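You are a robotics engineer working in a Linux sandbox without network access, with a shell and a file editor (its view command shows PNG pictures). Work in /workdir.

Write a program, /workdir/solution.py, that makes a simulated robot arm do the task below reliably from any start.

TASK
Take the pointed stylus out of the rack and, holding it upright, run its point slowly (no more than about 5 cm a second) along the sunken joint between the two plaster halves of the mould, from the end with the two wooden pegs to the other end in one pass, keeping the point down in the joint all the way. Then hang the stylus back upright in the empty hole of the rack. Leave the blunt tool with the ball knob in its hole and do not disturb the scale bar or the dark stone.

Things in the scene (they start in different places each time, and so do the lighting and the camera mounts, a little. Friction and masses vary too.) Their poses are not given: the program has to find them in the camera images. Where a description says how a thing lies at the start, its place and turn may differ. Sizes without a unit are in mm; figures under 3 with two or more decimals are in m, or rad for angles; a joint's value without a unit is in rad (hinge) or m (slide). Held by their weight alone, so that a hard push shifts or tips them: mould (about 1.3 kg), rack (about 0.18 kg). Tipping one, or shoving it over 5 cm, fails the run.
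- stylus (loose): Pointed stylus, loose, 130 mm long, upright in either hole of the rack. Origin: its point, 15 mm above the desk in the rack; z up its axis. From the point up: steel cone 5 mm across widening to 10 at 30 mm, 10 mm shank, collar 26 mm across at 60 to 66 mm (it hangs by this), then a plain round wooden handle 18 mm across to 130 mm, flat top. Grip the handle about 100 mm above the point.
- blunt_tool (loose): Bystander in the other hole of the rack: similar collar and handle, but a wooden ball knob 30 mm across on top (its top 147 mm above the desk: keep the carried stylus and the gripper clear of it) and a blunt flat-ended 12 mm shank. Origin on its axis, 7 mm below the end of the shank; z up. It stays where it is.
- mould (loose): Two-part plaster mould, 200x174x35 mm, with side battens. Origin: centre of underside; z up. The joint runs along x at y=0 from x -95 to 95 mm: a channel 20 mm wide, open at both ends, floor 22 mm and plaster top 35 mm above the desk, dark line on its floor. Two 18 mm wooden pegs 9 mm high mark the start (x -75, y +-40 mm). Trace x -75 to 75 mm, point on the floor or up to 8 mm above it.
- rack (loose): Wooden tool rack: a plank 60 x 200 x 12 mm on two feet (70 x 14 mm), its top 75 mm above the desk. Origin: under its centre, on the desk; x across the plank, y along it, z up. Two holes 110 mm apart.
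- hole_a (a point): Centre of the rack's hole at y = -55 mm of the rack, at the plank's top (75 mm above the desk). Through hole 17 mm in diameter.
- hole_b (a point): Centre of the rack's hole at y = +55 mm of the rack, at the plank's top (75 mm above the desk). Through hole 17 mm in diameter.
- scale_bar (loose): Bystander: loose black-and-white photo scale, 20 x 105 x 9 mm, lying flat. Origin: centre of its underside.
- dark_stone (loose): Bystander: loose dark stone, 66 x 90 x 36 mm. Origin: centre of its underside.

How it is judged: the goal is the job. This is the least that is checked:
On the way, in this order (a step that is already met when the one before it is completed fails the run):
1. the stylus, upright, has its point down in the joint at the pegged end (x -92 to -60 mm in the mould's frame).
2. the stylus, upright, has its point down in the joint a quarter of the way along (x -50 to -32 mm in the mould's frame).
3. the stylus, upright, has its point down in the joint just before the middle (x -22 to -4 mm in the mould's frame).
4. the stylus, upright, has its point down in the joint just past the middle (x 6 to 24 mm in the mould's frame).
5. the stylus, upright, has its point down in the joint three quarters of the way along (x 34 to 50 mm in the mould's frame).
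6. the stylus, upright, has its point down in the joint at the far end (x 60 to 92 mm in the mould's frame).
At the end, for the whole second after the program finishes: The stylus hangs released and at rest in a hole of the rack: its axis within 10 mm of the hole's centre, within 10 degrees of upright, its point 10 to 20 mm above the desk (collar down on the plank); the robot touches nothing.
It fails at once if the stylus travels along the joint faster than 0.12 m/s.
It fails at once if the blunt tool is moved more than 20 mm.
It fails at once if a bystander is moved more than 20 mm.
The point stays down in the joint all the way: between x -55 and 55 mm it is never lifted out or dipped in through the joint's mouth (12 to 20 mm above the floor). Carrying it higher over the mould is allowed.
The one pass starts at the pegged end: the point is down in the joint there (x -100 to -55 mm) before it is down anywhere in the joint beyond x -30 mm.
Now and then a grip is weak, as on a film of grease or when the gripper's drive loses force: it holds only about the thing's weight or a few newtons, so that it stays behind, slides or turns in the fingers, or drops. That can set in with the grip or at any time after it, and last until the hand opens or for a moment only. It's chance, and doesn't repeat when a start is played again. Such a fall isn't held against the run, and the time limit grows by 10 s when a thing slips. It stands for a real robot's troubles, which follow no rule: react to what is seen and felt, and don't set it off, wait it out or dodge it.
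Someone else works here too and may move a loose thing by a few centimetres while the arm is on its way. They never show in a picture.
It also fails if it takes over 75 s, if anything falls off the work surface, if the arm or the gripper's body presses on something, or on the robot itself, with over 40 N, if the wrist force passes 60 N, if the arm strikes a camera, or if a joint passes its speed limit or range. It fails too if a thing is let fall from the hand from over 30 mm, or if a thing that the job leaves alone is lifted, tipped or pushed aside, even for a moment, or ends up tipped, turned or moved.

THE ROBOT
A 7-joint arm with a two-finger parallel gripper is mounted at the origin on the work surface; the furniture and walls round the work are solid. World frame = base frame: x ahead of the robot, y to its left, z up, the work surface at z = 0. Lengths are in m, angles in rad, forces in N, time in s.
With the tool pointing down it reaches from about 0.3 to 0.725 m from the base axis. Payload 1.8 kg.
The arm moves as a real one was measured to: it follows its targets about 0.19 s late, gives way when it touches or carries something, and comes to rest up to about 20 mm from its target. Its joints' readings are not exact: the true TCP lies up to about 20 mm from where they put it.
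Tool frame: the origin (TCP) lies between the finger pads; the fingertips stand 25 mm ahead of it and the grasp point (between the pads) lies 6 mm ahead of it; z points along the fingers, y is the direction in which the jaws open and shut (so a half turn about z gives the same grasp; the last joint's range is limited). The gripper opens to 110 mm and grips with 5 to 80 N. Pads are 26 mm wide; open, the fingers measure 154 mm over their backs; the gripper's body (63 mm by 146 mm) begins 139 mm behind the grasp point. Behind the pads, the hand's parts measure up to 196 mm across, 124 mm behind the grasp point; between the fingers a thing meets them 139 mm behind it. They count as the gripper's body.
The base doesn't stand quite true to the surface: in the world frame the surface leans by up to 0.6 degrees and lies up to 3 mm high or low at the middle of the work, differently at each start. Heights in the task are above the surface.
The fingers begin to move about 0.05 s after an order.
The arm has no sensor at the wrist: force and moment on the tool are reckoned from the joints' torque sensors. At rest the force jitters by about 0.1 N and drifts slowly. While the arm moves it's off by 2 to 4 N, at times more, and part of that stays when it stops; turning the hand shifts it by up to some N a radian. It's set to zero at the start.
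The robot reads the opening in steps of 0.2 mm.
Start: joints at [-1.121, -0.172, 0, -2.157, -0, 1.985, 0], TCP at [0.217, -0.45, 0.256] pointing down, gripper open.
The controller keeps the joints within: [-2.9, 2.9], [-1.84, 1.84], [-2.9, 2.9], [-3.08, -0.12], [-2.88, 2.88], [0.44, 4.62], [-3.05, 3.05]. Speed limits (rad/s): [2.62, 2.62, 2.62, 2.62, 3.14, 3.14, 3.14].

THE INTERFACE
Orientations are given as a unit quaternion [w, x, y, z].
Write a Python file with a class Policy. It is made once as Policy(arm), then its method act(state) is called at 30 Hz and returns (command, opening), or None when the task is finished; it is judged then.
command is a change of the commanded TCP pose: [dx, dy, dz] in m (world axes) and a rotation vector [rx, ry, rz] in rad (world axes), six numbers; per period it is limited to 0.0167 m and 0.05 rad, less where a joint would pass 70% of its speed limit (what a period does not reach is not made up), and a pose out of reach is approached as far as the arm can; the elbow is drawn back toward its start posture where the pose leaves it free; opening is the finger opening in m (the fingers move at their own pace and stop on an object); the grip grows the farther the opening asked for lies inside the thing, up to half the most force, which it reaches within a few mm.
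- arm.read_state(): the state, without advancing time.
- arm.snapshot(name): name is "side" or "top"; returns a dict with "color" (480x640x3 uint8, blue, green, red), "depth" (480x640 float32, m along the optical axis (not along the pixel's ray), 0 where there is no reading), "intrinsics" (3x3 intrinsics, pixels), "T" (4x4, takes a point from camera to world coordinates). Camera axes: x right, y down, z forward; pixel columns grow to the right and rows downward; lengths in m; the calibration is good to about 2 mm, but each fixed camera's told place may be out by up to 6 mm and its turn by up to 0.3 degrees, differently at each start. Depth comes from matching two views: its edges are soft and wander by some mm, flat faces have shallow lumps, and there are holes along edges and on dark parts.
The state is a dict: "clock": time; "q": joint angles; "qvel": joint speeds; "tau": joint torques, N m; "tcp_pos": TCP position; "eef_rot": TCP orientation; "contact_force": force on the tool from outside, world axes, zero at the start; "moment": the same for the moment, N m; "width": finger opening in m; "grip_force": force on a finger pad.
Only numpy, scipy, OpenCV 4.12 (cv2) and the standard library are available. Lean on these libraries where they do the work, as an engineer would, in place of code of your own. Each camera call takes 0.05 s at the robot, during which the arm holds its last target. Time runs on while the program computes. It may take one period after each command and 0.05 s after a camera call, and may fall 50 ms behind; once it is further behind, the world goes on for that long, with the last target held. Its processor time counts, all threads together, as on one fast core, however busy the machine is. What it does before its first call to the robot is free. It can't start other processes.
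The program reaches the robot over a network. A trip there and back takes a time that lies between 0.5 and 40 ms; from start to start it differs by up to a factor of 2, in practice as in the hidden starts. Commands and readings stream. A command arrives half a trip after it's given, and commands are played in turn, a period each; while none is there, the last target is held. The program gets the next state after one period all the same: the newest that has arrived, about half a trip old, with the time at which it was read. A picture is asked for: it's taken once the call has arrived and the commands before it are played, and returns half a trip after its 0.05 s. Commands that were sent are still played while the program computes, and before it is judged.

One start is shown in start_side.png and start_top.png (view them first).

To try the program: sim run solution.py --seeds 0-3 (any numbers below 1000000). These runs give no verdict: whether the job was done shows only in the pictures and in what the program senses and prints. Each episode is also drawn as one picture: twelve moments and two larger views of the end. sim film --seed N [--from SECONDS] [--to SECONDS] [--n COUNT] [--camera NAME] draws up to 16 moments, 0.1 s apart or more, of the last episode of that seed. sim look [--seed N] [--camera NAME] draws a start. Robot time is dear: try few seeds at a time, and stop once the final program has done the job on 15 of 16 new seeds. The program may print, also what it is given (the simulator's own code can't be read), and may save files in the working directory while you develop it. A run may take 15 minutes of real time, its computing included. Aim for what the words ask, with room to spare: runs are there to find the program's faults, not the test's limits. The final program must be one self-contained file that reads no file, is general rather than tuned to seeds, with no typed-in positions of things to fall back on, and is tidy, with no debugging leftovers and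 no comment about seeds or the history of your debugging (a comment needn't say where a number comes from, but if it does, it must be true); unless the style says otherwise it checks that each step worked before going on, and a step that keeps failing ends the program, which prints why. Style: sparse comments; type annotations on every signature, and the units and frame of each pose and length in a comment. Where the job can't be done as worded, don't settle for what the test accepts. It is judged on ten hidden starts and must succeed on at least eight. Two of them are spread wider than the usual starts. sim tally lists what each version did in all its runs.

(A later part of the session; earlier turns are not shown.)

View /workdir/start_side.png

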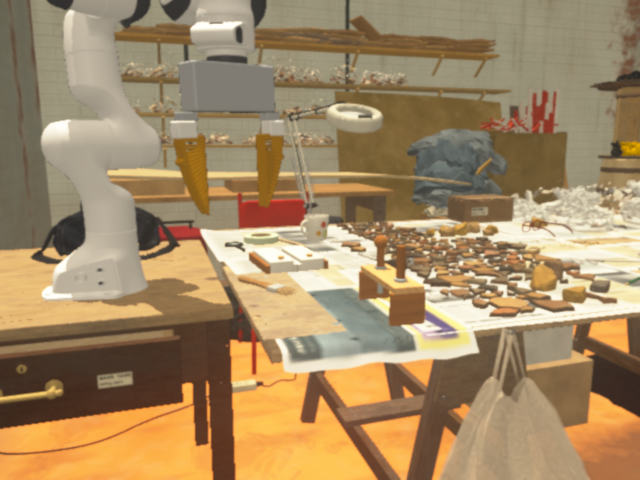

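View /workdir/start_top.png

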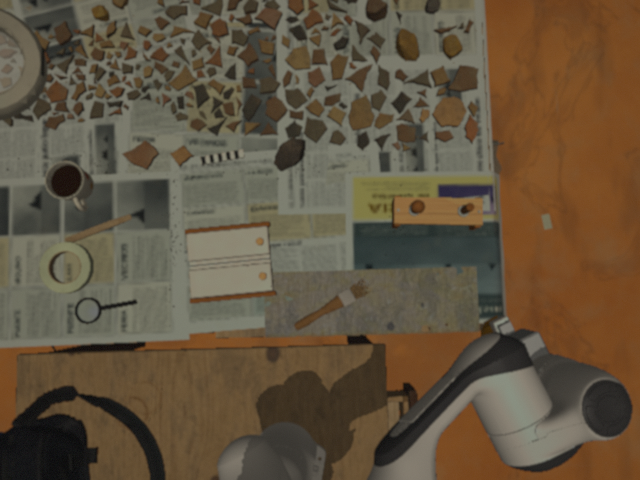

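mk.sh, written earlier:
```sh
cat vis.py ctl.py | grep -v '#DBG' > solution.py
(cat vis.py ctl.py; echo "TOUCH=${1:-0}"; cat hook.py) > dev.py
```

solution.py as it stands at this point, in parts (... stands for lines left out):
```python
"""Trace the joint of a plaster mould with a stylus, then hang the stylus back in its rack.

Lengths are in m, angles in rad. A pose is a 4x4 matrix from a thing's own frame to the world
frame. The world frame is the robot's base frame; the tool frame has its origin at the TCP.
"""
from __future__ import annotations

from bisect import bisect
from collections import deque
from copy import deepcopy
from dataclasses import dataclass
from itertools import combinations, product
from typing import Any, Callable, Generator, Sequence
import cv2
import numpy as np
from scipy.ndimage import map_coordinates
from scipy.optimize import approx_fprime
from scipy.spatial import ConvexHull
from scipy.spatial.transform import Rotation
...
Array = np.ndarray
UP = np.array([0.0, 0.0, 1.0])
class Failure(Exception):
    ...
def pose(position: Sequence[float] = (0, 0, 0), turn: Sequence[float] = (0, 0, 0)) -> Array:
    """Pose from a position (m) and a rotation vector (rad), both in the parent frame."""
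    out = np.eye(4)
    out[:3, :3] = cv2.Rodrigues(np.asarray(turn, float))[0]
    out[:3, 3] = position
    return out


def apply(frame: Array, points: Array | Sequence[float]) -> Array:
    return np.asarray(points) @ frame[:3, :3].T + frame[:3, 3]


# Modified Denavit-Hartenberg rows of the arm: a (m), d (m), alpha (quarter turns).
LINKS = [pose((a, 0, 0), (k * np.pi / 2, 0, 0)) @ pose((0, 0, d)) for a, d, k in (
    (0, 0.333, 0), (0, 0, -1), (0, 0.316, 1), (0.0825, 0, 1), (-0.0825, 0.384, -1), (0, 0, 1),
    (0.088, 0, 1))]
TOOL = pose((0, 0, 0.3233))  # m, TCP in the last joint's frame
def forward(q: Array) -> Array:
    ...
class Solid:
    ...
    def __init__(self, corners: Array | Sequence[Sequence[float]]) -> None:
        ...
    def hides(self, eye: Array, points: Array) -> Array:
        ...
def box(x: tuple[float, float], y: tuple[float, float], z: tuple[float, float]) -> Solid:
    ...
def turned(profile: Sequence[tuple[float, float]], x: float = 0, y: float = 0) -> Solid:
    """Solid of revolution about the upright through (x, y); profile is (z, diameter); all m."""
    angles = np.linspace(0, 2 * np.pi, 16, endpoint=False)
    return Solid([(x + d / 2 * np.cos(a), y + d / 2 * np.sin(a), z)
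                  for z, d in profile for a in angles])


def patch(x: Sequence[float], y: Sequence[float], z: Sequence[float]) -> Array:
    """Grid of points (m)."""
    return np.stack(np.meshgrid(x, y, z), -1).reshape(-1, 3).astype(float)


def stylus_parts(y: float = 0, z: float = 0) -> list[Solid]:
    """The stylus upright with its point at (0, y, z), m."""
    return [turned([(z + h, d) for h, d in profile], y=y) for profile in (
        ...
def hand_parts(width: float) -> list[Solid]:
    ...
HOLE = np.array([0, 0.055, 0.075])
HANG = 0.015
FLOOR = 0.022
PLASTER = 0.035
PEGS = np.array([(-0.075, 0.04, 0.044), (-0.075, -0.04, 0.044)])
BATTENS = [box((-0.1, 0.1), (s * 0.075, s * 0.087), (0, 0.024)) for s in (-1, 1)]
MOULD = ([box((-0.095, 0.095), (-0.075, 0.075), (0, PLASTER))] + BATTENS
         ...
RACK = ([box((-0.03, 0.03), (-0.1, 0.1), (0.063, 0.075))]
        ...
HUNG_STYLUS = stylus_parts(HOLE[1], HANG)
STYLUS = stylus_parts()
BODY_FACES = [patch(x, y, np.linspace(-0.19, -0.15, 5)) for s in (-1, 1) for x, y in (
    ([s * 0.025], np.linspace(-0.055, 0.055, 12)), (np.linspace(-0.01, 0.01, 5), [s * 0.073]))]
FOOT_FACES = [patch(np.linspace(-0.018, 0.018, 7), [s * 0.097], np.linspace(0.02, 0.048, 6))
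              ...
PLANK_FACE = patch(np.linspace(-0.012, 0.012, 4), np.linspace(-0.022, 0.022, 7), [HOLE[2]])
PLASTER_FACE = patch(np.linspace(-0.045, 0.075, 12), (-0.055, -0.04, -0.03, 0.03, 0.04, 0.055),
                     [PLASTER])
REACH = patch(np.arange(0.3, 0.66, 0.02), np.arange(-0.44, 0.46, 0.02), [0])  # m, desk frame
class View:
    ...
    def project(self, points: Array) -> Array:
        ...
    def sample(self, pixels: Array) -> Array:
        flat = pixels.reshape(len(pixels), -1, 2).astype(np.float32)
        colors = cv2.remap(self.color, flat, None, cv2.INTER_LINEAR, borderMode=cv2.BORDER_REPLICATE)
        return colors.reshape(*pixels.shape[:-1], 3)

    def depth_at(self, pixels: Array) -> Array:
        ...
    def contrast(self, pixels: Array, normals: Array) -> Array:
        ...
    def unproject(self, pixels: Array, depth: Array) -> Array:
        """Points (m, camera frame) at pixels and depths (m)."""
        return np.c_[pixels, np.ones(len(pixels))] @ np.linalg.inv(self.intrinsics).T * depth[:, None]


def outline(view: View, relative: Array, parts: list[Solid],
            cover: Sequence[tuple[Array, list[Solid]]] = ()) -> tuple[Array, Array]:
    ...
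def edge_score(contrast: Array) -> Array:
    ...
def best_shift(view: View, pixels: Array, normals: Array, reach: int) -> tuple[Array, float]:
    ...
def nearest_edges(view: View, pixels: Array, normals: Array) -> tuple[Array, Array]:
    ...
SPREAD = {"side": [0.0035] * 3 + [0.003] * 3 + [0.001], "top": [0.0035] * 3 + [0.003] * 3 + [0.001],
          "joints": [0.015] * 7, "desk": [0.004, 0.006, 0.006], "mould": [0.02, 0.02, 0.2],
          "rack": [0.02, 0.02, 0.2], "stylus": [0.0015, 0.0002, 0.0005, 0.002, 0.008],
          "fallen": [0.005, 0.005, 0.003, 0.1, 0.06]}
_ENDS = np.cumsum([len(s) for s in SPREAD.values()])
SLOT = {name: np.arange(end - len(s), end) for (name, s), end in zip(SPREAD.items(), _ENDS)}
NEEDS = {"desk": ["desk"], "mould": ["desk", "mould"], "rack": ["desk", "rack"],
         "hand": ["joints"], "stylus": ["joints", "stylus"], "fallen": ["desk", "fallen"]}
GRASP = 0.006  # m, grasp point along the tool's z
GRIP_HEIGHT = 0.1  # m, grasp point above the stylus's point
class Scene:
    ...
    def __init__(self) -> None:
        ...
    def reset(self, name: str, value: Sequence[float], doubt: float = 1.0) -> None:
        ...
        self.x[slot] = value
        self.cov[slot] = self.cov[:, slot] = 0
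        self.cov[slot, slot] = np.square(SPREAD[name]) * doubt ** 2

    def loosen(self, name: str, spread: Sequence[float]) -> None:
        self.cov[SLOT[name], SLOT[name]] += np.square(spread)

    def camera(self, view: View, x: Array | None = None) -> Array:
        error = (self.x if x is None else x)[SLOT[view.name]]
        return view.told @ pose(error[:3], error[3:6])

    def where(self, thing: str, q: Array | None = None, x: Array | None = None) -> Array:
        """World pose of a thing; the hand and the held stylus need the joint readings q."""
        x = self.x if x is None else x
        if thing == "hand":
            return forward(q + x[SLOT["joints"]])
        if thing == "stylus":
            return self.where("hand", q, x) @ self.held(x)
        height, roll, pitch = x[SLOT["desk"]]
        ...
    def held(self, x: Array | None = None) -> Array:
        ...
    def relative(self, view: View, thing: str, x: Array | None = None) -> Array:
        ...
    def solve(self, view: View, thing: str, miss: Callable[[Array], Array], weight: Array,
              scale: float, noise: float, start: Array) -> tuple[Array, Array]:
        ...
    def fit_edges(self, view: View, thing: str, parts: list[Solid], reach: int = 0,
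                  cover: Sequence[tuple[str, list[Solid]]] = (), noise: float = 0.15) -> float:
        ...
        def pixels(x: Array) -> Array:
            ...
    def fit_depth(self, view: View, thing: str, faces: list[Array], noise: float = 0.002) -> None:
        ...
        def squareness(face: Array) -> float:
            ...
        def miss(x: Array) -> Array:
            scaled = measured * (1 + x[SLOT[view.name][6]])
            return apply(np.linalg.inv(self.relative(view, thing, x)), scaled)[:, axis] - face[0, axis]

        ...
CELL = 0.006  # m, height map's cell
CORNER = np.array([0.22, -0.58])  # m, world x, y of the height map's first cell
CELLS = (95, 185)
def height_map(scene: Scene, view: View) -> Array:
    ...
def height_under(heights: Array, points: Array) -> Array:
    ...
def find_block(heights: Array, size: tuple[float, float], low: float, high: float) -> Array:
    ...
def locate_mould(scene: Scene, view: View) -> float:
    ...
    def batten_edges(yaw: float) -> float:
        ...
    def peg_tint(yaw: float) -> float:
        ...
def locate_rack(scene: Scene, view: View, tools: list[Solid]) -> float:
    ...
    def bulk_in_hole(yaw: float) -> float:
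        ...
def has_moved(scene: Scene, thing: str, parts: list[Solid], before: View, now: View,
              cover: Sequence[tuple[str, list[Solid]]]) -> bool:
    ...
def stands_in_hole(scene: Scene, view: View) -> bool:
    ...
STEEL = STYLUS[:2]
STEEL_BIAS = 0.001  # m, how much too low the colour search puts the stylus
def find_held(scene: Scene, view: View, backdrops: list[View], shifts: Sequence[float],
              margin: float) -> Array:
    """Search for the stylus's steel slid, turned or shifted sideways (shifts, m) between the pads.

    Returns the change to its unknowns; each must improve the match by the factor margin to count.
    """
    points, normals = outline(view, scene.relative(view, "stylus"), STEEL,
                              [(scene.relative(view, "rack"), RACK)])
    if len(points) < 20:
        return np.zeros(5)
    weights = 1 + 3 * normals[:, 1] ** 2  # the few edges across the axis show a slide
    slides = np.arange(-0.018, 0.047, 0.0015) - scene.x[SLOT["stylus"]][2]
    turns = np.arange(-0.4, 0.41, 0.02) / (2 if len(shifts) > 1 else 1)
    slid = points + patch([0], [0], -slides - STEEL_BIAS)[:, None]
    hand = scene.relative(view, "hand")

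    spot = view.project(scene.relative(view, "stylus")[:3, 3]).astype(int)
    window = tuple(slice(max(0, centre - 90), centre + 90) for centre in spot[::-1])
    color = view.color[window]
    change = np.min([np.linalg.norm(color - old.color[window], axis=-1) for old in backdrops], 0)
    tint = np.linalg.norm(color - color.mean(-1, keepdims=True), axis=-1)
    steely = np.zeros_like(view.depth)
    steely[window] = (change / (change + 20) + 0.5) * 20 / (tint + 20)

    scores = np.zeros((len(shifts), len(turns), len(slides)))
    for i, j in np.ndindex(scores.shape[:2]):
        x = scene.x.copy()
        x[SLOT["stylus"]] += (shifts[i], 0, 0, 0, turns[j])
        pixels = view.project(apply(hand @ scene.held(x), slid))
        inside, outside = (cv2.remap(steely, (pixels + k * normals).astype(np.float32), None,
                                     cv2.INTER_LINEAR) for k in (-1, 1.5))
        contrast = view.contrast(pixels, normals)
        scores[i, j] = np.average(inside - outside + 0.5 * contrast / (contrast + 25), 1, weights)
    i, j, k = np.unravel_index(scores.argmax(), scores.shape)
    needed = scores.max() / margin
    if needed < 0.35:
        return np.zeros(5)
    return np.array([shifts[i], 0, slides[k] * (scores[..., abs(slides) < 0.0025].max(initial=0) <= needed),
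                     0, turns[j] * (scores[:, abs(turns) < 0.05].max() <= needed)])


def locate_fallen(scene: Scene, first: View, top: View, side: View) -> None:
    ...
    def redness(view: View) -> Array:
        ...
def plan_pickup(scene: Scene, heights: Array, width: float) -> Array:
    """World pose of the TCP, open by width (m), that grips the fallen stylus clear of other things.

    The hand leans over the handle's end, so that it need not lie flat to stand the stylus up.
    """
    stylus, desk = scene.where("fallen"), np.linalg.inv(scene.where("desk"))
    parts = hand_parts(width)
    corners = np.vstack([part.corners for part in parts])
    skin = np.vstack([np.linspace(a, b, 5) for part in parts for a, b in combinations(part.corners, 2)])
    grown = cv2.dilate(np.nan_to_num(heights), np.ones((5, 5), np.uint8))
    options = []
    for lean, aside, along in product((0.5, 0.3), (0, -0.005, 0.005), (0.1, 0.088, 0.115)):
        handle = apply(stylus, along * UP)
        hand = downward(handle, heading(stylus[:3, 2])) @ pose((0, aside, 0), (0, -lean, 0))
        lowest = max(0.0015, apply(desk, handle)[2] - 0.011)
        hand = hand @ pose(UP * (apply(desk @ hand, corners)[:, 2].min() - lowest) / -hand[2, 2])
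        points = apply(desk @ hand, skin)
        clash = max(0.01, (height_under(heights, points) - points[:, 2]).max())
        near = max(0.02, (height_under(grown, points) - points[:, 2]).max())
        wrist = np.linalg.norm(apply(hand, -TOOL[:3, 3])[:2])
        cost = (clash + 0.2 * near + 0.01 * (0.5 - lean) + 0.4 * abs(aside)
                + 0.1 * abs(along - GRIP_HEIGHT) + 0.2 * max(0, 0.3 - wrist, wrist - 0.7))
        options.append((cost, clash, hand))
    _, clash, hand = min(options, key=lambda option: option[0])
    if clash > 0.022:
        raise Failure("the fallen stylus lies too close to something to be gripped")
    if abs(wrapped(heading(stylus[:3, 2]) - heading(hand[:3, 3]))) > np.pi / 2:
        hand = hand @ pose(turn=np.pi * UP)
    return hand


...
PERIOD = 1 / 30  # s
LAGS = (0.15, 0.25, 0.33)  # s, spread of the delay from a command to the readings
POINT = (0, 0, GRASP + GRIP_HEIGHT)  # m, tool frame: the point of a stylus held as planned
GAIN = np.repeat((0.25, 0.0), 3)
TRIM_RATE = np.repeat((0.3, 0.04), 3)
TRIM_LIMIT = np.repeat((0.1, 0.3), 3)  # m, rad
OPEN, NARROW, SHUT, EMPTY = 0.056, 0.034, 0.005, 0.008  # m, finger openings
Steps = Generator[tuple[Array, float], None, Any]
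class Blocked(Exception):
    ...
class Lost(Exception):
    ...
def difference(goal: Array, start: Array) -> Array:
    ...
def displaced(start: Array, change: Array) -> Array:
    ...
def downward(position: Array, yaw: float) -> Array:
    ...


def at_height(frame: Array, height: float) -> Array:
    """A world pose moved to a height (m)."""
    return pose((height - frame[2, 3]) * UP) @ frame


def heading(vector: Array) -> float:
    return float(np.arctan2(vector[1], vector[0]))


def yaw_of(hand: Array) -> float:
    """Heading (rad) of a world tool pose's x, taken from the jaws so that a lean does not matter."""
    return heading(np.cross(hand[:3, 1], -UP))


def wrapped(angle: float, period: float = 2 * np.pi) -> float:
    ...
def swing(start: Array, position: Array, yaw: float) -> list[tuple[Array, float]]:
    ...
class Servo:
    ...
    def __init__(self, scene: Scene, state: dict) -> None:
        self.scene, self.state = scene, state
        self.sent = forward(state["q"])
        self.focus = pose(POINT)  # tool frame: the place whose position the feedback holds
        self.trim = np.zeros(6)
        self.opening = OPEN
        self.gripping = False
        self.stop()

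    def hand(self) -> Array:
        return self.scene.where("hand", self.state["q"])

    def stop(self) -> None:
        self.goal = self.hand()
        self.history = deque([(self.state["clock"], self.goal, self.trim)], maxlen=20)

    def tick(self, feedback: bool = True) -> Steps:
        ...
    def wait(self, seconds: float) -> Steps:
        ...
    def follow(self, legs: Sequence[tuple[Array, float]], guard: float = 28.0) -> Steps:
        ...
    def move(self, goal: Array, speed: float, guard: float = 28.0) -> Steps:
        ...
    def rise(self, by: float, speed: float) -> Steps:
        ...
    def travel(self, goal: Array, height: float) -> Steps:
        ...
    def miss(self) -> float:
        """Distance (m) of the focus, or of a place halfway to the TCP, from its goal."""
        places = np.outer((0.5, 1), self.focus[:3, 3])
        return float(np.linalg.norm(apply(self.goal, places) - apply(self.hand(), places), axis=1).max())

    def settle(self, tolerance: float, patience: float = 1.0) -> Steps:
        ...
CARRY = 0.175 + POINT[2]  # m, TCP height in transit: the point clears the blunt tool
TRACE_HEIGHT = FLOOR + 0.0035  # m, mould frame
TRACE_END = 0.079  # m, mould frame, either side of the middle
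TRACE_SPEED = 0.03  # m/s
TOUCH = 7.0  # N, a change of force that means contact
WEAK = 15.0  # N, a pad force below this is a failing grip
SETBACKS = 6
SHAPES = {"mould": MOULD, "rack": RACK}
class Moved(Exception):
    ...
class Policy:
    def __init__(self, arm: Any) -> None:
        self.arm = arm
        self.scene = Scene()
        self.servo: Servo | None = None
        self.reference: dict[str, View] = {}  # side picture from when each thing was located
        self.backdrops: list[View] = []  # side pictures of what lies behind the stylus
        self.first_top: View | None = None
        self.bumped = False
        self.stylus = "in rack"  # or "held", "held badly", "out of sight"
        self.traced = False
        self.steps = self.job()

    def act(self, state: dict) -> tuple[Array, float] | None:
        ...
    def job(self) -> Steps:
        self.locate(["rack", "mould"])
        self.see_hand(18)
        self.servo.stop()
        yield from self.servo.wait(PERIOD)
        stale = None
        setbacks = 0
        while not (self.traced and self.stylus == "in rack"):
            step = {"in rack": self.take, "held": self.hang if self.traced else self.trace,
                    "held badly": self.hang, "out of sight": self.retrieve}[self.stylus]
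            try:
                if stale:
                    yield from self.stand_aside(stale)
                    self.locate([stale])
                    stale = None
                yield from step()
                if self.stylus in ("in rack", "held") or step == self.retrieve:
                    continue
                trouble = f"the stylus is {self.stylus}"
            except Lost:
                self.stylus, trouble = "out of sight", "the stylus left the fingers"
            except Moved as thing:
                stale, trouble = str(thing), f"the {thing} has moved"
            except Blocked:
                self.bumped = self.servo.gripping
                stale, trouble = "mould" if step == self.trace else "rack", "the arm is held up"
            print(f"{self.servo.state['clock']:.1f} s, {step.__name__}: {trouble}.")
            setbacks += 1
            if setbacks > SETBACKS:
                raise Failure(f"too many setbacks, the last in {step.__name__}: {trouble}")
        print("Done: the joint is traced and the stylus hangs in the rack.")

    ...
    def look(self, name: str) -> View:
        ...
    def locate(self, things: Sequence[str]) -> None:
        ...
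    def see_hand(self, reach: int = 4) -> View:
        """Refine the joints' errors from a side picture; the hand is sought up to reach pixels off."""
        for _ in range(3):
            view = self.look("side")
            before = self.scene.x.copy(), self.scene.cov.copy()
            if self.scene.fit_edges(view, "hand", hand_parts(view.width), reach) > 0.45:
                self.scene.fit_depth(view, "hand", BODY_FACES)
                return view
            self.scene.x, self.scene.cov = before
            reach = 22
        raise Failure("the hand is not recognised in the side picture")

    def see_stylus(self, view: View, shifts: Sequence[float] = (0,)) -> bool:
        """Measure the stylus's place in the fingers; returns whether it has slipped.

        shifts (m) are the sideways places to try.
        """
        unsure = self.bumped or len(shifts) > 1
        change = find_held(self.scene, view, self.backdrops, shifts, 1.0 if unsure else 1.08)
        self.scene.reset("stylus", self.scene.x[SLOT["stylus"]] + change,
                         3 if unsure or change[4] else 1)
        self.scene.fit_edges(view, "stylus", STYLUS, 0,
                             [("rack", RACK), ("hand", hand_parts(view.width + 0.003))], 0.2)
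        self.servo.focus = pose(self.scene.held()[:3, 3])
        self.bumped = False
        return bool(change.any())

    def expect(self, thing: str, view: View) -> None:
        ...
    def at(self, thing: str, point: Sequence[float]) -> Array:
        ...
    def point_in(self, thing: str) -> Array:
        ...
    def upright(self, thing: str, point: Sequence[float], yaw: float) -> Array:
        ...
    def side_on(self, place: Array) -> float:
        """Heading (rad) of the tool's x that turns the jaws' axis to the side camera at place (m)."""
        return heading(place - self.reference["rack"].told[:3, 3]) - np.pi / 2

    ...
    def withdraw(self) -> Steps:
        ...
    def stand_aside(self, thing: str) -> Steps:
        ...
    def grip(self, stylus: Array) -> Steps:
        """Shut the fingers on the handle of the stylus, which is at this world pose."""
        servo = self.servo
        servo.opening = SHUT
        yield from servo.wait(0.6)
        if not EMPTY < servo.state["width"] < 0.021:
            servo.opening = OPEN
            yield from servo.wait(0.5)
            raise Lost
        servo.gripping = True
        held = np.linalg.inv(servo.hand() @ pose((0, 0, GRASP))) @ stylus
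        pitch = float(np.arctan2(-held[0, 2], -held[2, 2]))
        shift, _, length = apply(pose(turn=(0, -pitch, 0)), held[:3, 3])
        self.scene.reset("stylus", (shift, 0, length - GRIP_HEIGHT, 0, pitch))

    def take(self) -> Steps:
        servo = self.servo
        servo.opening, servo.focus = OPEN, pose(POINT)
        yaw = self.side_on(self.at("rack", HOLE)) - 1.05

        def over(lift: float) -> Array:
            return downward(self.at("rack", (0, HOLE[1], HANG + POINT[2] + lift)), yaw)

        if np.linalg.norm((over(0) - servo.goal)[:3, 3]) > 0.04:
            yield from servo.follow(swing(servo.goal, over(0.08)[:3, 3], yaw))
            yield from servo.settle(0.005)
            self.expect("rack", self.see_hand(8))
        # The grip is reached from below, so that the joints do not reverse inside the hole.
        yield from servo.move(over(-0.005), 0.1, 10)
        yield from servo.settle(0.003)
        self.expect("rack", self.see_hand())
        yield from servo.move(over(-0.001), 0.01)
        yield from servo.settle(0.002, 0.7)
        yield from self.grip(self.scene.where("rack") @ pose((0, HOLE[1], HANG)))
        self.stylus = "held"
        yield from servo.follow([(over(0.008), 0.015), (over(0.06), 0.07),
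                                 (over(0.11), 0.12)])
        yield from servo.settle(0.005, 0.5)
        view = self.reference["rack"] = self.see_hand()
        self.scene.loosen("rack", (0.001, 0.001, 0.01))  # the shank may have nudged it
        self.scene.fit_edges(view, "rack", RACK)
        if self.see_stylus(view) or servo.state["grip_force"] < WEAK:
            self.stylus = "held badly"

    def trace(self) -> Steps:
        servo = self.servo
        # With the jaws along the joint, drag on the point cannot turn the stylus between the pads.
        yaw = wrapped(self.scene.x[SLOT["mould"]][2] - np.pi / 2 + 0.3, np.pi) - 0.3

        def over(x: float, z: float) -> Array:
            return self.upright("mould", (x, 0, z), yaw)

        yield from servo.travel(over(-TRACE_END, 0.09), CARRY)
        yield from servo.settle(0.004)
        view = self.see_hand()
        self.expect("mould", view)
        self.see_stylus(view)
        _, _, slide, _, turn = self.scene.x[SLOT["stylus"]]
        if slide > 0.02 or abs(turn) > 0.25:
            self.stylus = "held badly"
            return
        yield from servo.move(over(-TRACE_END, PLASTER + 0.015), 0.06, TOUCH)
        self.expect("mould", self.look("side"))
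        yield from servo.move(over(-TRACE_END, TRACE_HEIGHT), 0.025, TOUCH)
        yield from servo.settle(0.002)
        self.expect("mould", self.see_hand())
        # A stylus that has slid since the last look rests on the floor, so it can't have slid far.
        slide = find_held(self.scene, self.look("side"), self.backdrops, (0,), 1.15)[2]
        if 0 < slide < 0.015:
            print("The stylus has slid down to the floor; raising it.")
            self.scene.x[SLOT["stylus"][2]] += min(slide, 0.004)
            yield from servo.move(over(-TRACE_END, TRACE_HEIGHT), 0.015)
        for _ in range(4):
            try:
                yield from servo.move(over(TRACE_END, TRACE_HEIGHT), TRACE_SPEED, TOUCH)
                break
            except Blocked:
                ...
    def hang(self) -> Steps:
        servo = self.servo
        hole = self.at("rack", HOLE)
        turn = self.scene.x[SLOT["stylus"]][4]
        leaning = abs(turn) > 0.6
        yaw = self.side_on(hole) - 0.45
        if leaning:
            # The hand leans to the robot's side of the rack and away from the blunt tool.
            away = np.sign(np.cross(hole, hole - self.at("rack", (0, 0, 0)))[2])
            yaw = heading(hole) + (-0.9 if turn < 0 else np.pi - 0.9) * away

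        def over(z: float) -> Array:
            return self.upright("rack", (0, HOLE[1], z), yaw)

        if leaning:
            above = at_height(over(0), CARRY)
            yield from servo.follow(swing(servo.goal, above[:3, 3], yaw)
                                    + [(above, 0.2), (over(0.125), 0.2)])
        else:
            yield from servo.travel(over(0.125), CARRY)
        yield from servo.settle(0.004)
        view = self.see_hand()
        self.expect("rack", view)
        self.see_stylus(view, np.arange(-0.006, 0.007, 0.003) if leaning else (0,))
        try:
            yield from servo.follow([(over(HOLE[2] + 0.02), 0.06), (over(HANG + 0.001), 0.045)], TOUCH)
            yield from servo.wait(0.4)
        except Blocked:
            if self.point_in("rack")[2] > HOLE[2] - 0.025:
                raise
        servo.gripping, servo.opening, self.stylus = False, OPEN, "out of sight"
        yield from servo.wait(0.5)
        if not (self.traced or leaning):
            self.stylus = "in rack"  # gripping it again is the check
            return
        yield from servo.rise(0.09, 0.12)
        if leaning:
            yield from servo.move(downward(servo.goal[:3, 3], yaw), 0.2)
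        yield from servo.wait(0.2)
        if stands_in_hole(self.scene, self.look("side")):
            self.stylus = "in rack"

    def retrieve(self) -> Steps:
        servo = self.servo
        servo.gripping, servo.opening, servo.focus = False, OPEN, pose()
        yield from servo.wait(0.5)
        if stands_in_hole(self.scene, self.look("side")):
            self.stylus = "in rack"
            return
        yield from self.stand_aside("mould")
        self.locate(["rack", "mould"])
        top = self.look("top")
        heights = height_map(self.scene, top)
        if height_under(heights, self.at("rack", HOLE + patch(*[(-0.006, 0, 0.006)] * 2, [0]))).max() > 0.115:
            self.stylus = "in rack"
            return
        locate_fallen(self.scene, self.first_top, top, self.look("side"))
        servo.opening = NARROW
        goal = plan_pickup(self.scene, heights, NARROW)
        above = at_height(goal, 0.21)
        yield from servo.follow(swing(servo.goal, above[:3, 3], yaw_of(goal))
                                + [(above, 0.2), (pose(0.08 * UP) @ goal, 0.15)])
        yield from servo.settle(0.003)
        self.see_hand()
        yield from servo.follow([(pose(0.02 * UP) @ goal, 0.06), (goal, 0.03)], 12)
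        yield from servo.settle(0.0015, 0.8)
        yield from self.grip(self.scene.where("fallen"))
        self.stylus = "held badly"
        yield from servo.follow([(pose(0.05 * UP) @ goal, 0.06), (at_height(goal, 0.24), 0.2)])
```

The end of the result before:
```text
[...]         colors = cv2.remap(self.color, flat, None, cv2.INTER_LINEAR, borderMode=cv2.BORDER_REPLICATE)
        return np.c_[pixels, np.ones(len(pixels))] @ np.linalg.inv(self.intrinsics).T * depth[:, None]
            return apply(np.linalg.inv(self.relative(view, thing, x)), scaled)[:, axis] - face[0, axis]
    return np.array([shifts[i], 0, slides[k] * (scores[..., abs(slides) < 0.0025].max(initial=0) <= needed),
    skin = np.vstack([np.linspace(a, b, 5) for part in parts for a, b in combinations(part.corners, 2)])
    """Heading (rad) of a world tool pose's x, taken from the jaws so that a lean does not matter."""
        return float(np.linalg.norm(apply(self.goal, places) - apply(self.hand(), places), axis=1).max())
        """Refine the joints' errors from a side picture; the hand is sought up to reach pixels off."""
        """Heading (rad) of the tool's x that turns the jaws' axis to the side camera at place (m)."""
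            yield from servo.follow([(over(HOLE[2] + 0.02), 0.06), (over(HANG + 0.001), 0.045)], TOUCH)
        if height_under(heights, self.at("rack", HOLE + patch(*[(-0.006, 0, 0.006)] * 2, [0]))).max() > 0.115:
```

```bash
cd /workdir; sh mk.sh; python3 - <<'E'
s=open('solution.py').read()
def rep(a,b):
    global s
    assert a in s,a
    s=s.replace(a,b)
rep('''Lengths are in m, angles in rad. A pose is a 4x4 matrix from a thing's own frame to the world
frame. The world frame is the robot's base frame; the tool frame has its origin at the TCP.
''','''One filter estimates the cameras' and the joints' errors together with the places of the things,
from outlines and depth in the pictures; the arm is steered by its corrected pose.

Lengths are in m, angles in rad, speeds in m/s, forces in N. A pose is a 4x4 matrix from a thing's
own frame to the world frame, which is the robot's base frame. The tool frame has its origin at
the TCP. The desk frame is the world frame moved onto the slightly leaning work surface.
''')
rep('''Sequence[float]) -> Array:
    return np.asarray(points)''','''Sequence[float]) -> Array:
    """Points (m) of a frame, expressed in its parent frame."""
    return np.asarray(points)''')
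rep('''        colors = cv2.remap(self.color, flat, None, cv2.INTER_LINEAR, borderMode=cv2.BORDER_REPLICATE)
''','''        colors = cv2.remap(self.color, flat, None, cv2.INTER_LINEAR,
                           borderMode=cv2.BORDER_REPLICATE)
''')
rep('''        return np.c_[pixels, np.ones(len(pixels))] @ np.linalg.inv(self.intrinsics).T * depth[:, None]
''','''        rays = np.c_[pixels, np.ones(len(pixels))] @ np.linalg.inv(self.intrinsics).T
        return rays * depth[:, None]
''')
rep('''            return apply(np.linalg.inv(self.relative(view, thing, x)), scaled)[:, axis] - face[0, axis]
''','''            own = apply(np.linalg.inv(self.relative(view, thing, x)), scaled)
            return own[:, axis] - face[0, axis]
''')
rep('''    return np.array([shifts[i], 0, slides[k] * (scores[..., abs(slides) < 0.0025].max(initial=0) <= needed),
                     0, turns[j] * (scores[:, abs(turns) < 0.05].max() <= needed)])
''','''    has_slid = scores[..., abs(slides) < 0.0025].max(initial=0) <= needed
    has_turned = scores[:, abs(turns) < 0.05].max() <= needed
    return np.array([shifts[i], 0, slides[k] * has_slid, 0, turns[j] * has_turned])
''')
rep('''    parts = hand_parts(width)
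    corners = np.vstack([part.corners for part in parts])
    skin = np.vstack([np.linspace(a, b, 5) for part in parts for a, b in combinations(part.corners, 2)])
    grown = cv2.dilate(np.nan_to_num(heights), np.ones((5, 5), np.uint8))
''','''    mounts = box((-0.016, 0.016), (-width / 2 - 0.043, width / 2 + 0.043), (-0.133, -0.095))
    skin = np.vstack([np.linspace(a, b, 13) for part in hand_parts(width) + [mounts]
                      for a, b in combinations(part.corners, 2)])  # m, tool frame
    heights = np.nan_to_num(heights)
    for part in RACK:  # soft depth rounds off the plank's edges and the knob
        corners = apply(desk @ scene.where("rack"), part.corners)
        cells = np.round((corners[:, :2] - CORNER) / CELL).astype(np.int32)[:, ::-1]
        heights = np.maximum(heights, cv2.fillConvexPoly(
            np.zeros_like(heights), cv2.convexHull(cells.copy()), corners[:, 2].max()))
    grown = cv2.dilate(heights, np.ones((5, 5), np.uint8))
''')
rep("(apply(desk @ hand, corners)[:, 2].min()","(apply(desk @ hand, skin)[:, 2].min()")
rep('''"""Heading (rad) of a world tool pose's x, taken from the jaws so that a lean does not matter."""''','''"""Heading (rad) of a world tool pose's x, taken from the jaws so that a lean is ignored."""''')
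rep('''        return float(np.linalg.norm(apply(self.goal, places) - apply(self.hand(), places), axis=1).max())
''','''        gaps = apply(self.goal, places) - apply(self.hand(), places)
        return float(np.linalg.norm(gaps, axis=1).max())
''')
rep('''"""Refine the joints' errors from a side picture; the hand is sought up to reach pixels off."""''','''"""Refine the joints' errors from a side picture, seeking the hand reach pixels around."""''')
rep('''"""Heading (rad) of the tool's x that turns the jaws' axis to the side camera at place (m)."""''','''"""Heading (rad) that points the jaws' axis at the side camera from a world place (m)."""''')
rep('''            yield from servo.follow([(over(HOLE[2] + 0.02), 0.06), (over(HANG + 0.001), 0.045)], TOUCH)
''','''            yield from servo.follow([(over(HOLE[2] + 0.02), 0.06), (over(HANG + 0.001), 0.045)],
                                    TOUCH)
''')
rep('''        if height_under(heights, self.at("rack", HOLE + patch(*[(-0.006, 0, 0.006)] * 2, [0]))).max() > 0.115:
''','''        around_hole = self.at("rack", HOLE + patch(*[(-0.006, 0, 0.006)] * 2, [0]))
        if height_under(heights, around_hole).max() > 0.115:
''')
rep('''        servo.gripping = True
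''','''        servo.gripping, self.bumped = True, False
''')
rep('''        def over(lift: float) -> Array:
''','''        def over(lift: float) -> Array:
            """World pose of the TCP, lift (m) above where it grips the hanging stylus."""
''')
rep('''        def over(x: float, z: float) -> Array:
''','''        def over(x: float, z: float) -> Array:
            """World pose of the TCP with the point at (x, 0, z), m, mould frame."""
''')
rep('''        def over(z: float) -> Array:
''','''        def over(z: float) -> Array:
            """World pose of the TCP with the point on the hole's axis at z (m, rack frame)."""
''')
rep('''    def retrieve(self) -> Steps:
''','''    def retrieve(self) -> Steps:
        """Find a stylus that is not in the hand, and pick it up unless it hangs in the rack."""
''')
rep('''        yield from servo.follow([(over(0.008), 0.015), (over(0.06), 0.07),
                                 (over(0.11), 0.12)])''','''        yield from servo.follow([(over(0.008), 0.015), (over(0.06), 0.07), (over(0.11), 0.12)])''')
rep('''x: Array | None = None) -> Array:
        error =''','''x: Array | None = None) -> Array:
        """World pose of the camera."""
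        error =''')
rep('''    def hand(self) -> Array:
''','''    def hand(self) -> Array:
        """World pose of the true TCP."""
''')
rep("        self.sent = forward(state[\"q\"])\n","        self.sent = forward(state[\"q\"])  # commanded TCP pose, world frame\n")
rep("        self.trim = np.zeros(6)\n","        self.trim = np.zeros(6)  # m, rad, world axes\n")
rep("        self.bumped = False\n        self.stylus =","        self.bumped = False  # the held stylus has met something since it was measured\n        self.stylus =")
rep('''        except Blocked:
            if self.point_in''','''        except Blocked:  # with the point well through the plank, it is the collar that has landed
            if self.point_in''')
rep("        yield from self.servo.wait(PERIOD)\n        stale","        yield from self.servo.wait(PERIOD)  # brings a fresh state\n        stale")
rep("def heading(vector: Array) -> float:\n",'def heading(vector: Array) -> float:\n    """Angle (rad) of a world vector about the vertical."""\n')
open('solution.py','w').write(s)
import ast
for n in ast.walk(ast.parse(s)):
    if isinstance(n,ast.FunctionDef) and (n.returns is None or any(a.annotation is None for a in n.args.args if a.arg!='self')): print('unannotated',n.name)
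E
awk 'length>100' solution.py; wc -l solution.py; grep -n "print(" solution.py
cat > mk2.sh <<'E'
(cat solution.py; echo "FAULT=${1:-None}; PROBE=0"; cat hook.py) > dev.py
E
mv mk.sh mk_old.txt; sh mk2.sh 'lambda r:(r.uniform(3.3,5.5),.5,.024)'; sim run dev.py --seeds 46,47 | grep -v drawn; sed -n '1,/^# -* motion/p' solution.py | sed -n '330,560p'
```

```text
1121 solution.py
819:            print(f"Stopped: {reason}.")
848:            print(f"{self.servo.state['clock']:.1f} s, {step.__name__}: {trouble}.")
852:        print("Done: the joint is traced and the stylus hangs in the rack.")
1029:            print("The stylus has slid down to the floor; raising it.")
1037:                print("The point drags; easing off the floor.")
seed 46: stopped at 75.00 s: out of time (75.0 s, 1.81 s of it while the program computed)
  peaks (forces smoothed over 0.04 s; joint_speed as a share of its limit): {'wrist_N': 2.81, 'joint_speed': 0.55}
  printed:
    FAULT (3.98630311335244, 0.5, 0.024)
    11.9 s, trace: the stylus left the fingers.
    42.5 s, take: the rack has moved.
    joints [  5.9   2.4   3.9 -10.8  28.1   1.2  25.6]
    key 0.41645
seed 47: stopped at 75.00 s: out of time (75.0 s, 2.73 s of it while the program computed)
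  peaks (forces smoothed over 0.04 s; joint_speed as a share of its limit): {'wrist_N': 8.33, 'joint_speed': 0.58}
  printed:
    FAULT (4.8807771187910625, 0.5, 0.024)
    13.7 s, trace: the stylus left the fingers.
    26.1 s, retrieve: the stylus left the fingers.
    joints [ 0.2  2.7  8.3 -3.4 28.1 -1.9 26.3]
    key 0.62258
2 run
        def pixels(x: Array) -> Array:
            return view.project(apply(self.relative(view, thing, x), points))

        x = self.x
        guess = pixels(x) + best_shift(view, pixels(x), normals, reach)[0]
        for scale in (np.inf, 2, 1.2, 1.2):
            offset, weight = nearest_edges(view, guess, normals)
            found = guess + offset[:, None] * normals
            if scale == np.inf:
                weight = weight / (1 + (offset / 2) ** 2)
            x, cov = self.solve(view, thing, lambda s: ((pixels(s) - found) * normals).sum(1),
                                weight, scale, noise, x)
            guess = pixels(x)
        self.x, self.cov = x, cov
        offset, weight = nearest_edges(view, guess, normals)
        return float(np.mean((abs(offset) < 1) & (weight > 0.25)))

    def fit_depth(self, view: View, thing: str, faces: list[Array], noise: float = 0.002) -> None:
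        """Update from the depth (noise in m) of the flat face turned most to the camera.

        Each face is a grid of points (m) in the thing's frame, square to one of its axes.
        """
        relative = self.relative(view, thing)
        eye = np.linalg.inv(relative)[:3, 3]

        def squareness(face: Array) -> float:
            axis, sight = np.ptp(face, axis=0).argmin(), eye - face.mean(0)
            return sight[axis] * np.copysign(1, face[0, axis]) / np.linalg.norm(sight)

        face = max(faces, key=squareness)
        axis = np.ptp(face, axis=0).argmin()
        pixels = view.project(apply(relative, face)).round()
        depth = view.depth_at(pixels)
        measured = view.unproject(pixels, depth)[abs(depth - apply(relative, face)[:, 2]) < 0.04]
        if squareness(face) < 0.6 or len(measured) < len(face) / 3:
            return

        def miss(x: Array) -> Array:
            scaled = measured * (1 + x[SLOT[view.name][6]])
            own = apply(np.linalg.inv(self.relative(view, thing, x)), scaled)
            return own[:, axis] - face[0, axis]

        x = self.x
        for scale in (0.03, 0.01, 0.008):
            x, cov = self.solve(view, thing, miss, np.ones(1), scale, noise, x)
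        self.x, self.cov = x, cov


CELL = 0.006  # m, height map's cell
CORNER = np.array([0.22, -0.58])  # m, world x, y of the height map's first cell
CELLS = (95, 185)


def height_map(scene: Scene, view: View) -> Array:
    """Heights (m) above the desk over a world x, y grid; NaN where nothing is seen."""
    v, u = np.nonzero(view.depth)
    points = apply(np.linalg.inv(scene.where("desk")) @ scene.camera(view),
                   view.unproject(np.c_[u, v], view.depth[v, u]))
    points = points[abs(points[:, 2] - 0.07) < 0.1]
    cells = np.round((points[:, :2] - CORNER) / CELL).astype(int)
    inside = ((cells >= 0) & (cells < CELLS)).all(1)
    heights = np.full(CELLS, np.nan, np.float32)
    np.fmax.at(heights, tuple(cells[inside].T), points[inside, 2].astype(np.float32))
    return heights


def height_under(heights: Array, points: Array) -> Array:
    """The height map's values (m) under points (m, desk frame); 0 where it has none."""
    return map_coordinates(np.nan_to_num(heights), ((points[:, :2] - CORNER) / CELL).T, order=1)


def find_block(heights: Array, size: tuple[float, float], low: float, high: float) -> Array:
    """World x, y (m) and yaw (rad) of the rectangle of this size whose top lies low to high (m)."""
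    level = np.where((heights > low) & (heights < high), 1, np.where(heights <= low, -1, 0))
    level = level.astype(np.float32)
    grid = np.stack(np.mgrid[-25:26, -25:26], -1) * CELL
    best, found = -np.inf, None
    for yaw in np.arange(0, np.pi, np.pi / 36):
        beyond = (abs(grid @ pose(turn=yaw * UP)[:2, :2]) - np.array(size) / 2).max(-1)
        kernel = np.clip(-beyond / CELL, -1, 1) * (beyond < 0.018)
        scores = cv2.filter2D(level, -1, kernel.astype(np.float32), borderType=cv2.BORDER_CONSTANT)
        _, score, _, (column, row) = cv2.minMaxLoc(scores / abs(kernel).sum())
        if score > best:
            best, found = score, np.r_[CORNER + CELL * np.array([row, column]), yaw]
    if best < 0.5:
        raise Failure(f"no {size[0] * 1e3:.0f} x {size[1] * 1e3:.0f} mm block in the top picture")
    return found


def locate_mould(scene: Scene, view: View) -> float:
    """Find the mould afresh from above; returns the share of its outline that is found."""
    found = find_block(height_map(scene, view), (0.194, 0.172), 0.017, 0.058)

    def batten_edges(yaw: float) -> float:
        scene.reset("mould", (*found[:2], yaw))
        relative = scene.relative(view, "mould")
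        points, normals = outline(view, relative, BATTENS)
        return best_shift(view, view.project(apply(relative, points)), normals, 4)[1]

    def peg_tint(yaw: float) -> float:
        scene.reset("mould", (*found[:2], yaw))
        around = PEGS[:, None] + patch(*[np.linspace(-0.012, 0.012, 7)] * 2, [0])
        colors = view.sample(view.project(apply(scene.relative(view, "mould"), around)))
        tint = (colors[..., 2] - colors[..., 0]) / (colors.sum(-1) + 1)
        return float(np.sort(tint)[:, -10:].mean(1).min())

    axis = max(found[2], found[2] + np.pi / 2, key=batten_edges)
    scene.reset("mould", (*found[:2], max(axis, axis + np.pi, key=peg_tint)))
    scene.fit_edges(view, "mould", MOULD, 4)
    scene.reset("mould", scene.x[SLOT["mould"]])
    share = scene.fit_edges(view, "mould", MOULD)
    scene.fit_depth(view, "mould", [PLASTER_FACE])
    return share


def locate_rack(scene: Scene, view: View, tools: list[Solid]) -> float:
    """Find the rack afresh from above; returns the share of its outline that is found."""
    heights = height_map(scene, view)
    found = find_block(heights, (0.062, 0.2), 0.05, 0.17)
    cells = np.stack(np.indices(CELLS), -1) * CELL + CORNER

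    def bulk_in_hole(yaw: float) -> float:
        hole = apply(pose((*found[:2], 0), yaw * UP), HOLE)
        return float(np.nansum(heights[np.linalg.norm(cells - hole[:2], axis=-1) < 0.028] > 0.105))

    scene.reset("rack", (*found[:2], min(found[2], found[2] + np.pi, key=bulk_in_hole)))
    scene.fit_edges(view, "rack", RACK + tools, 4)
    scene.reset("rack", scene.x[SLOT["rack"]])
    share = scene.fit_edges(view, "rack", RACK + tools)
    scene.fit_depth(view, "rack", [PLANK_FACE])
    return share


def has_moved(scene: Scene, thing: str, parts: list[Solid], before: View, now: View,
              cover: Sequence[tuple[str, list[Solid]]]) -> bool:
    """Whether a thing's edges have left their places between two pictures of one camera."""
    relative = scene.relative(now, thing)
    points, normals = outline(now, relative, parts, [(scene.relative(now, n), p) for n, p in cover])
    if len(points) < 10:
        return False
    pixels = now.project(apply(relative, points))
    old, weight = nearest_edges(before, pixels, normals)
    new, _ = nearest_edges(now, pixels, normals)
    share = np.average(abs(new - old) < 0.5, weights=weight ** 2 * (abs(old) < 1.5) + 1e-9)
    return bool(share < 0.7)


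def stands_in_hole(scene: Scene, view: View) -> bool:
    """Whether the side camera's depth shows the stylus's handle upright over its hole."""
    handle = apply(scene.relative(view, "rack"), patch([0], [HOLE[1]], np.arange(0.1, 0.14, 0.002)))
    pixels = view.project(handle)
    hits = [abs(view.depth_at(pixels + (k, 0)) - handle[:, 2]) < 0.03 for k in (-1, 0, 1)]
    return bool(np.any(hits, axis=0).mean() > 0.35)


STEEL = STYLUS[:2]
STEEL_BIAS = 0.001  # m, how much too low the colour search puts the stylus


def find_held(scene: Scene, view: View, backdrops: list[View], shifts: Sequence[float],
              margin: float) -> Array:
    """Search for the stylus's steel slid, turned or shifted sideways (shifts, m) between the pads.

    Returns the change to its unknowns; each must improve the match by the factor margin to count.
    """
    points, normals = outline(view, scene.relative(view, "stylus"), STEEL,
                              [(scene.relative(view, "rack"), RACK)])
    if len(points) < 20:
        return np.zeros(5)
    weights = 1 + 3 * normals[:, 1] ** 2  # the few edges across the axis show a slide
    slides = np.arange(-0.018, 0.047, 0.0015) - scene.x[SLOT["stylus"]][2]
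    turns = np.arange(-0.4, 0.41, 0.02) / (2 if len(shifts) > 1 else 1)
    slid = points + patch([0], [0], -slides - STEEL_BIAS)[:, None]
    hand = scene.relative(view, "hand")

    spot = view.project(scene.relative(view, "stylus")[:3, 3]).astype(int)
    window = tuple(slice(max(0, centre - 90), centre + 90) for centre in spot[::-1])
    color = view.color[window]
    change = np.min([np.linalg.norm(color - old.color[window], axis=-1) for old in backdrops], 0)
    tint = np.linalg.norm(color - color.mean(-1, keepdims=True), axis=-1)
    steely = np.zeros_like(view.depth)
    steely[window] = (change / (change + 20) + 0.5) * 20 / (tint + 20)

    scores = np.zeros((len(shifts), len(turns), len(slides)))
    for i, j in np.ndindex(scores.shape[:2]):
        x = scene.x.copy()
        x[SLOT["stylus"]] += (shifts[i], 0, 0, 0, turns[j])
        pixels = view.project(apply(hand @ scene.held(x), slid))
        inside, outside = (cv2.remap(steely, (pixels + k * normals).astype(np.float32), None,
                                     cv2.INTER_LINEAR) for k in (-1, 1.5))
        contrast = view.contrast(pixels, normals)
        scores[i, j] = np.average(inside - outside + 0.5 * contrast / (contrast + 25), 1, weights)
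    i, j, k = np.unravel_index(scores.argmax(), scores.shape)
    needed = scores.max() / margin
    if needed < 0.35:
        return np.zeros(5)
    has_slid = scores[..., abs(slides) < 0.0025].max(initial=0) <= needed
    has_turned = scores[:, abs(turns) < 0.05].max() <= needed
    return np.array([shifts[i], 0, slides[k] * has_slid, 0, turns[j] * has_turned])


def locate_fallen(scene: Scene, first: View, top: View, side: View) -> None:
    """Find the stylus lying somewhere, by its handle: a patch redder than in the first picture."""
    def redness(view: View) -> Array:
        color = cv2.GaussianBlur(view.color, (3, 3), 0)
        return color[..., 2] / (color.sum(-1) + 10)

    camera = np.linalg.inv(scene.where("desk")) @ scene.camera(top)
    heights = height_map(scene, top)
    mask = (redness(top) - redness(first) > 0.045).astype(np.uint8)
    for thing, parts in (("mould", MOULD[1:]), ("rack", RACK)):
        for part in parts:
            corners = top.project(apply(scene.relative(top, thing), part.corners))
            cv2.fillConvexPoly(mask, cv2.convexHull(corners.round().astype(np.int32)), 0)
    mask = cv2.morphologyEx(mask, cv2.MORPH_OPEN, np.ones((3, 3), np.uint8))
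    options = []
    for contour in cv2.findContours(mask, cv2.RETR_EXTERNAL, cv2.CHAIN_APPROX_NONE)[0]:
        pixels = cv2.boxPoints(cv2.minAreaRect(contour))
        depth = np.median(top.depth_at(contour[:, 0]))
        corners = apply(camera, top.unproject(pixels, np.full(4, depth)))
        middle = corners.mean(0)
        short, long = sorted(np.diff(corners[:3], axis=0), key=np.linalg.norm)
        if not (0.035 < np.linalg.norm(long) < 0.085 and 0.008 < np.linalg.norm(short) < 0.03
                and -0.01 < middle[2] < 0.06):
            continue
        for axis in np.outer((1, -1), long / np.linalg.norm(long)):
            under = height_under(heights, middle + np.outer(np.linspace(-0.085, 0.025, 12), axis))
            shank, handle = (seen if seen > 0.028 else on_desk for seen, on_desk in (
                (np.median(under[:4]), 0.0152), (np.median(under[-5:]) - 0.003, 0.0108)))
            trial = deepcopy(scene)
            trial.reset("fallen", (*middle[:2], handle, heading(axis), (handle - shank) / 0.075))
```

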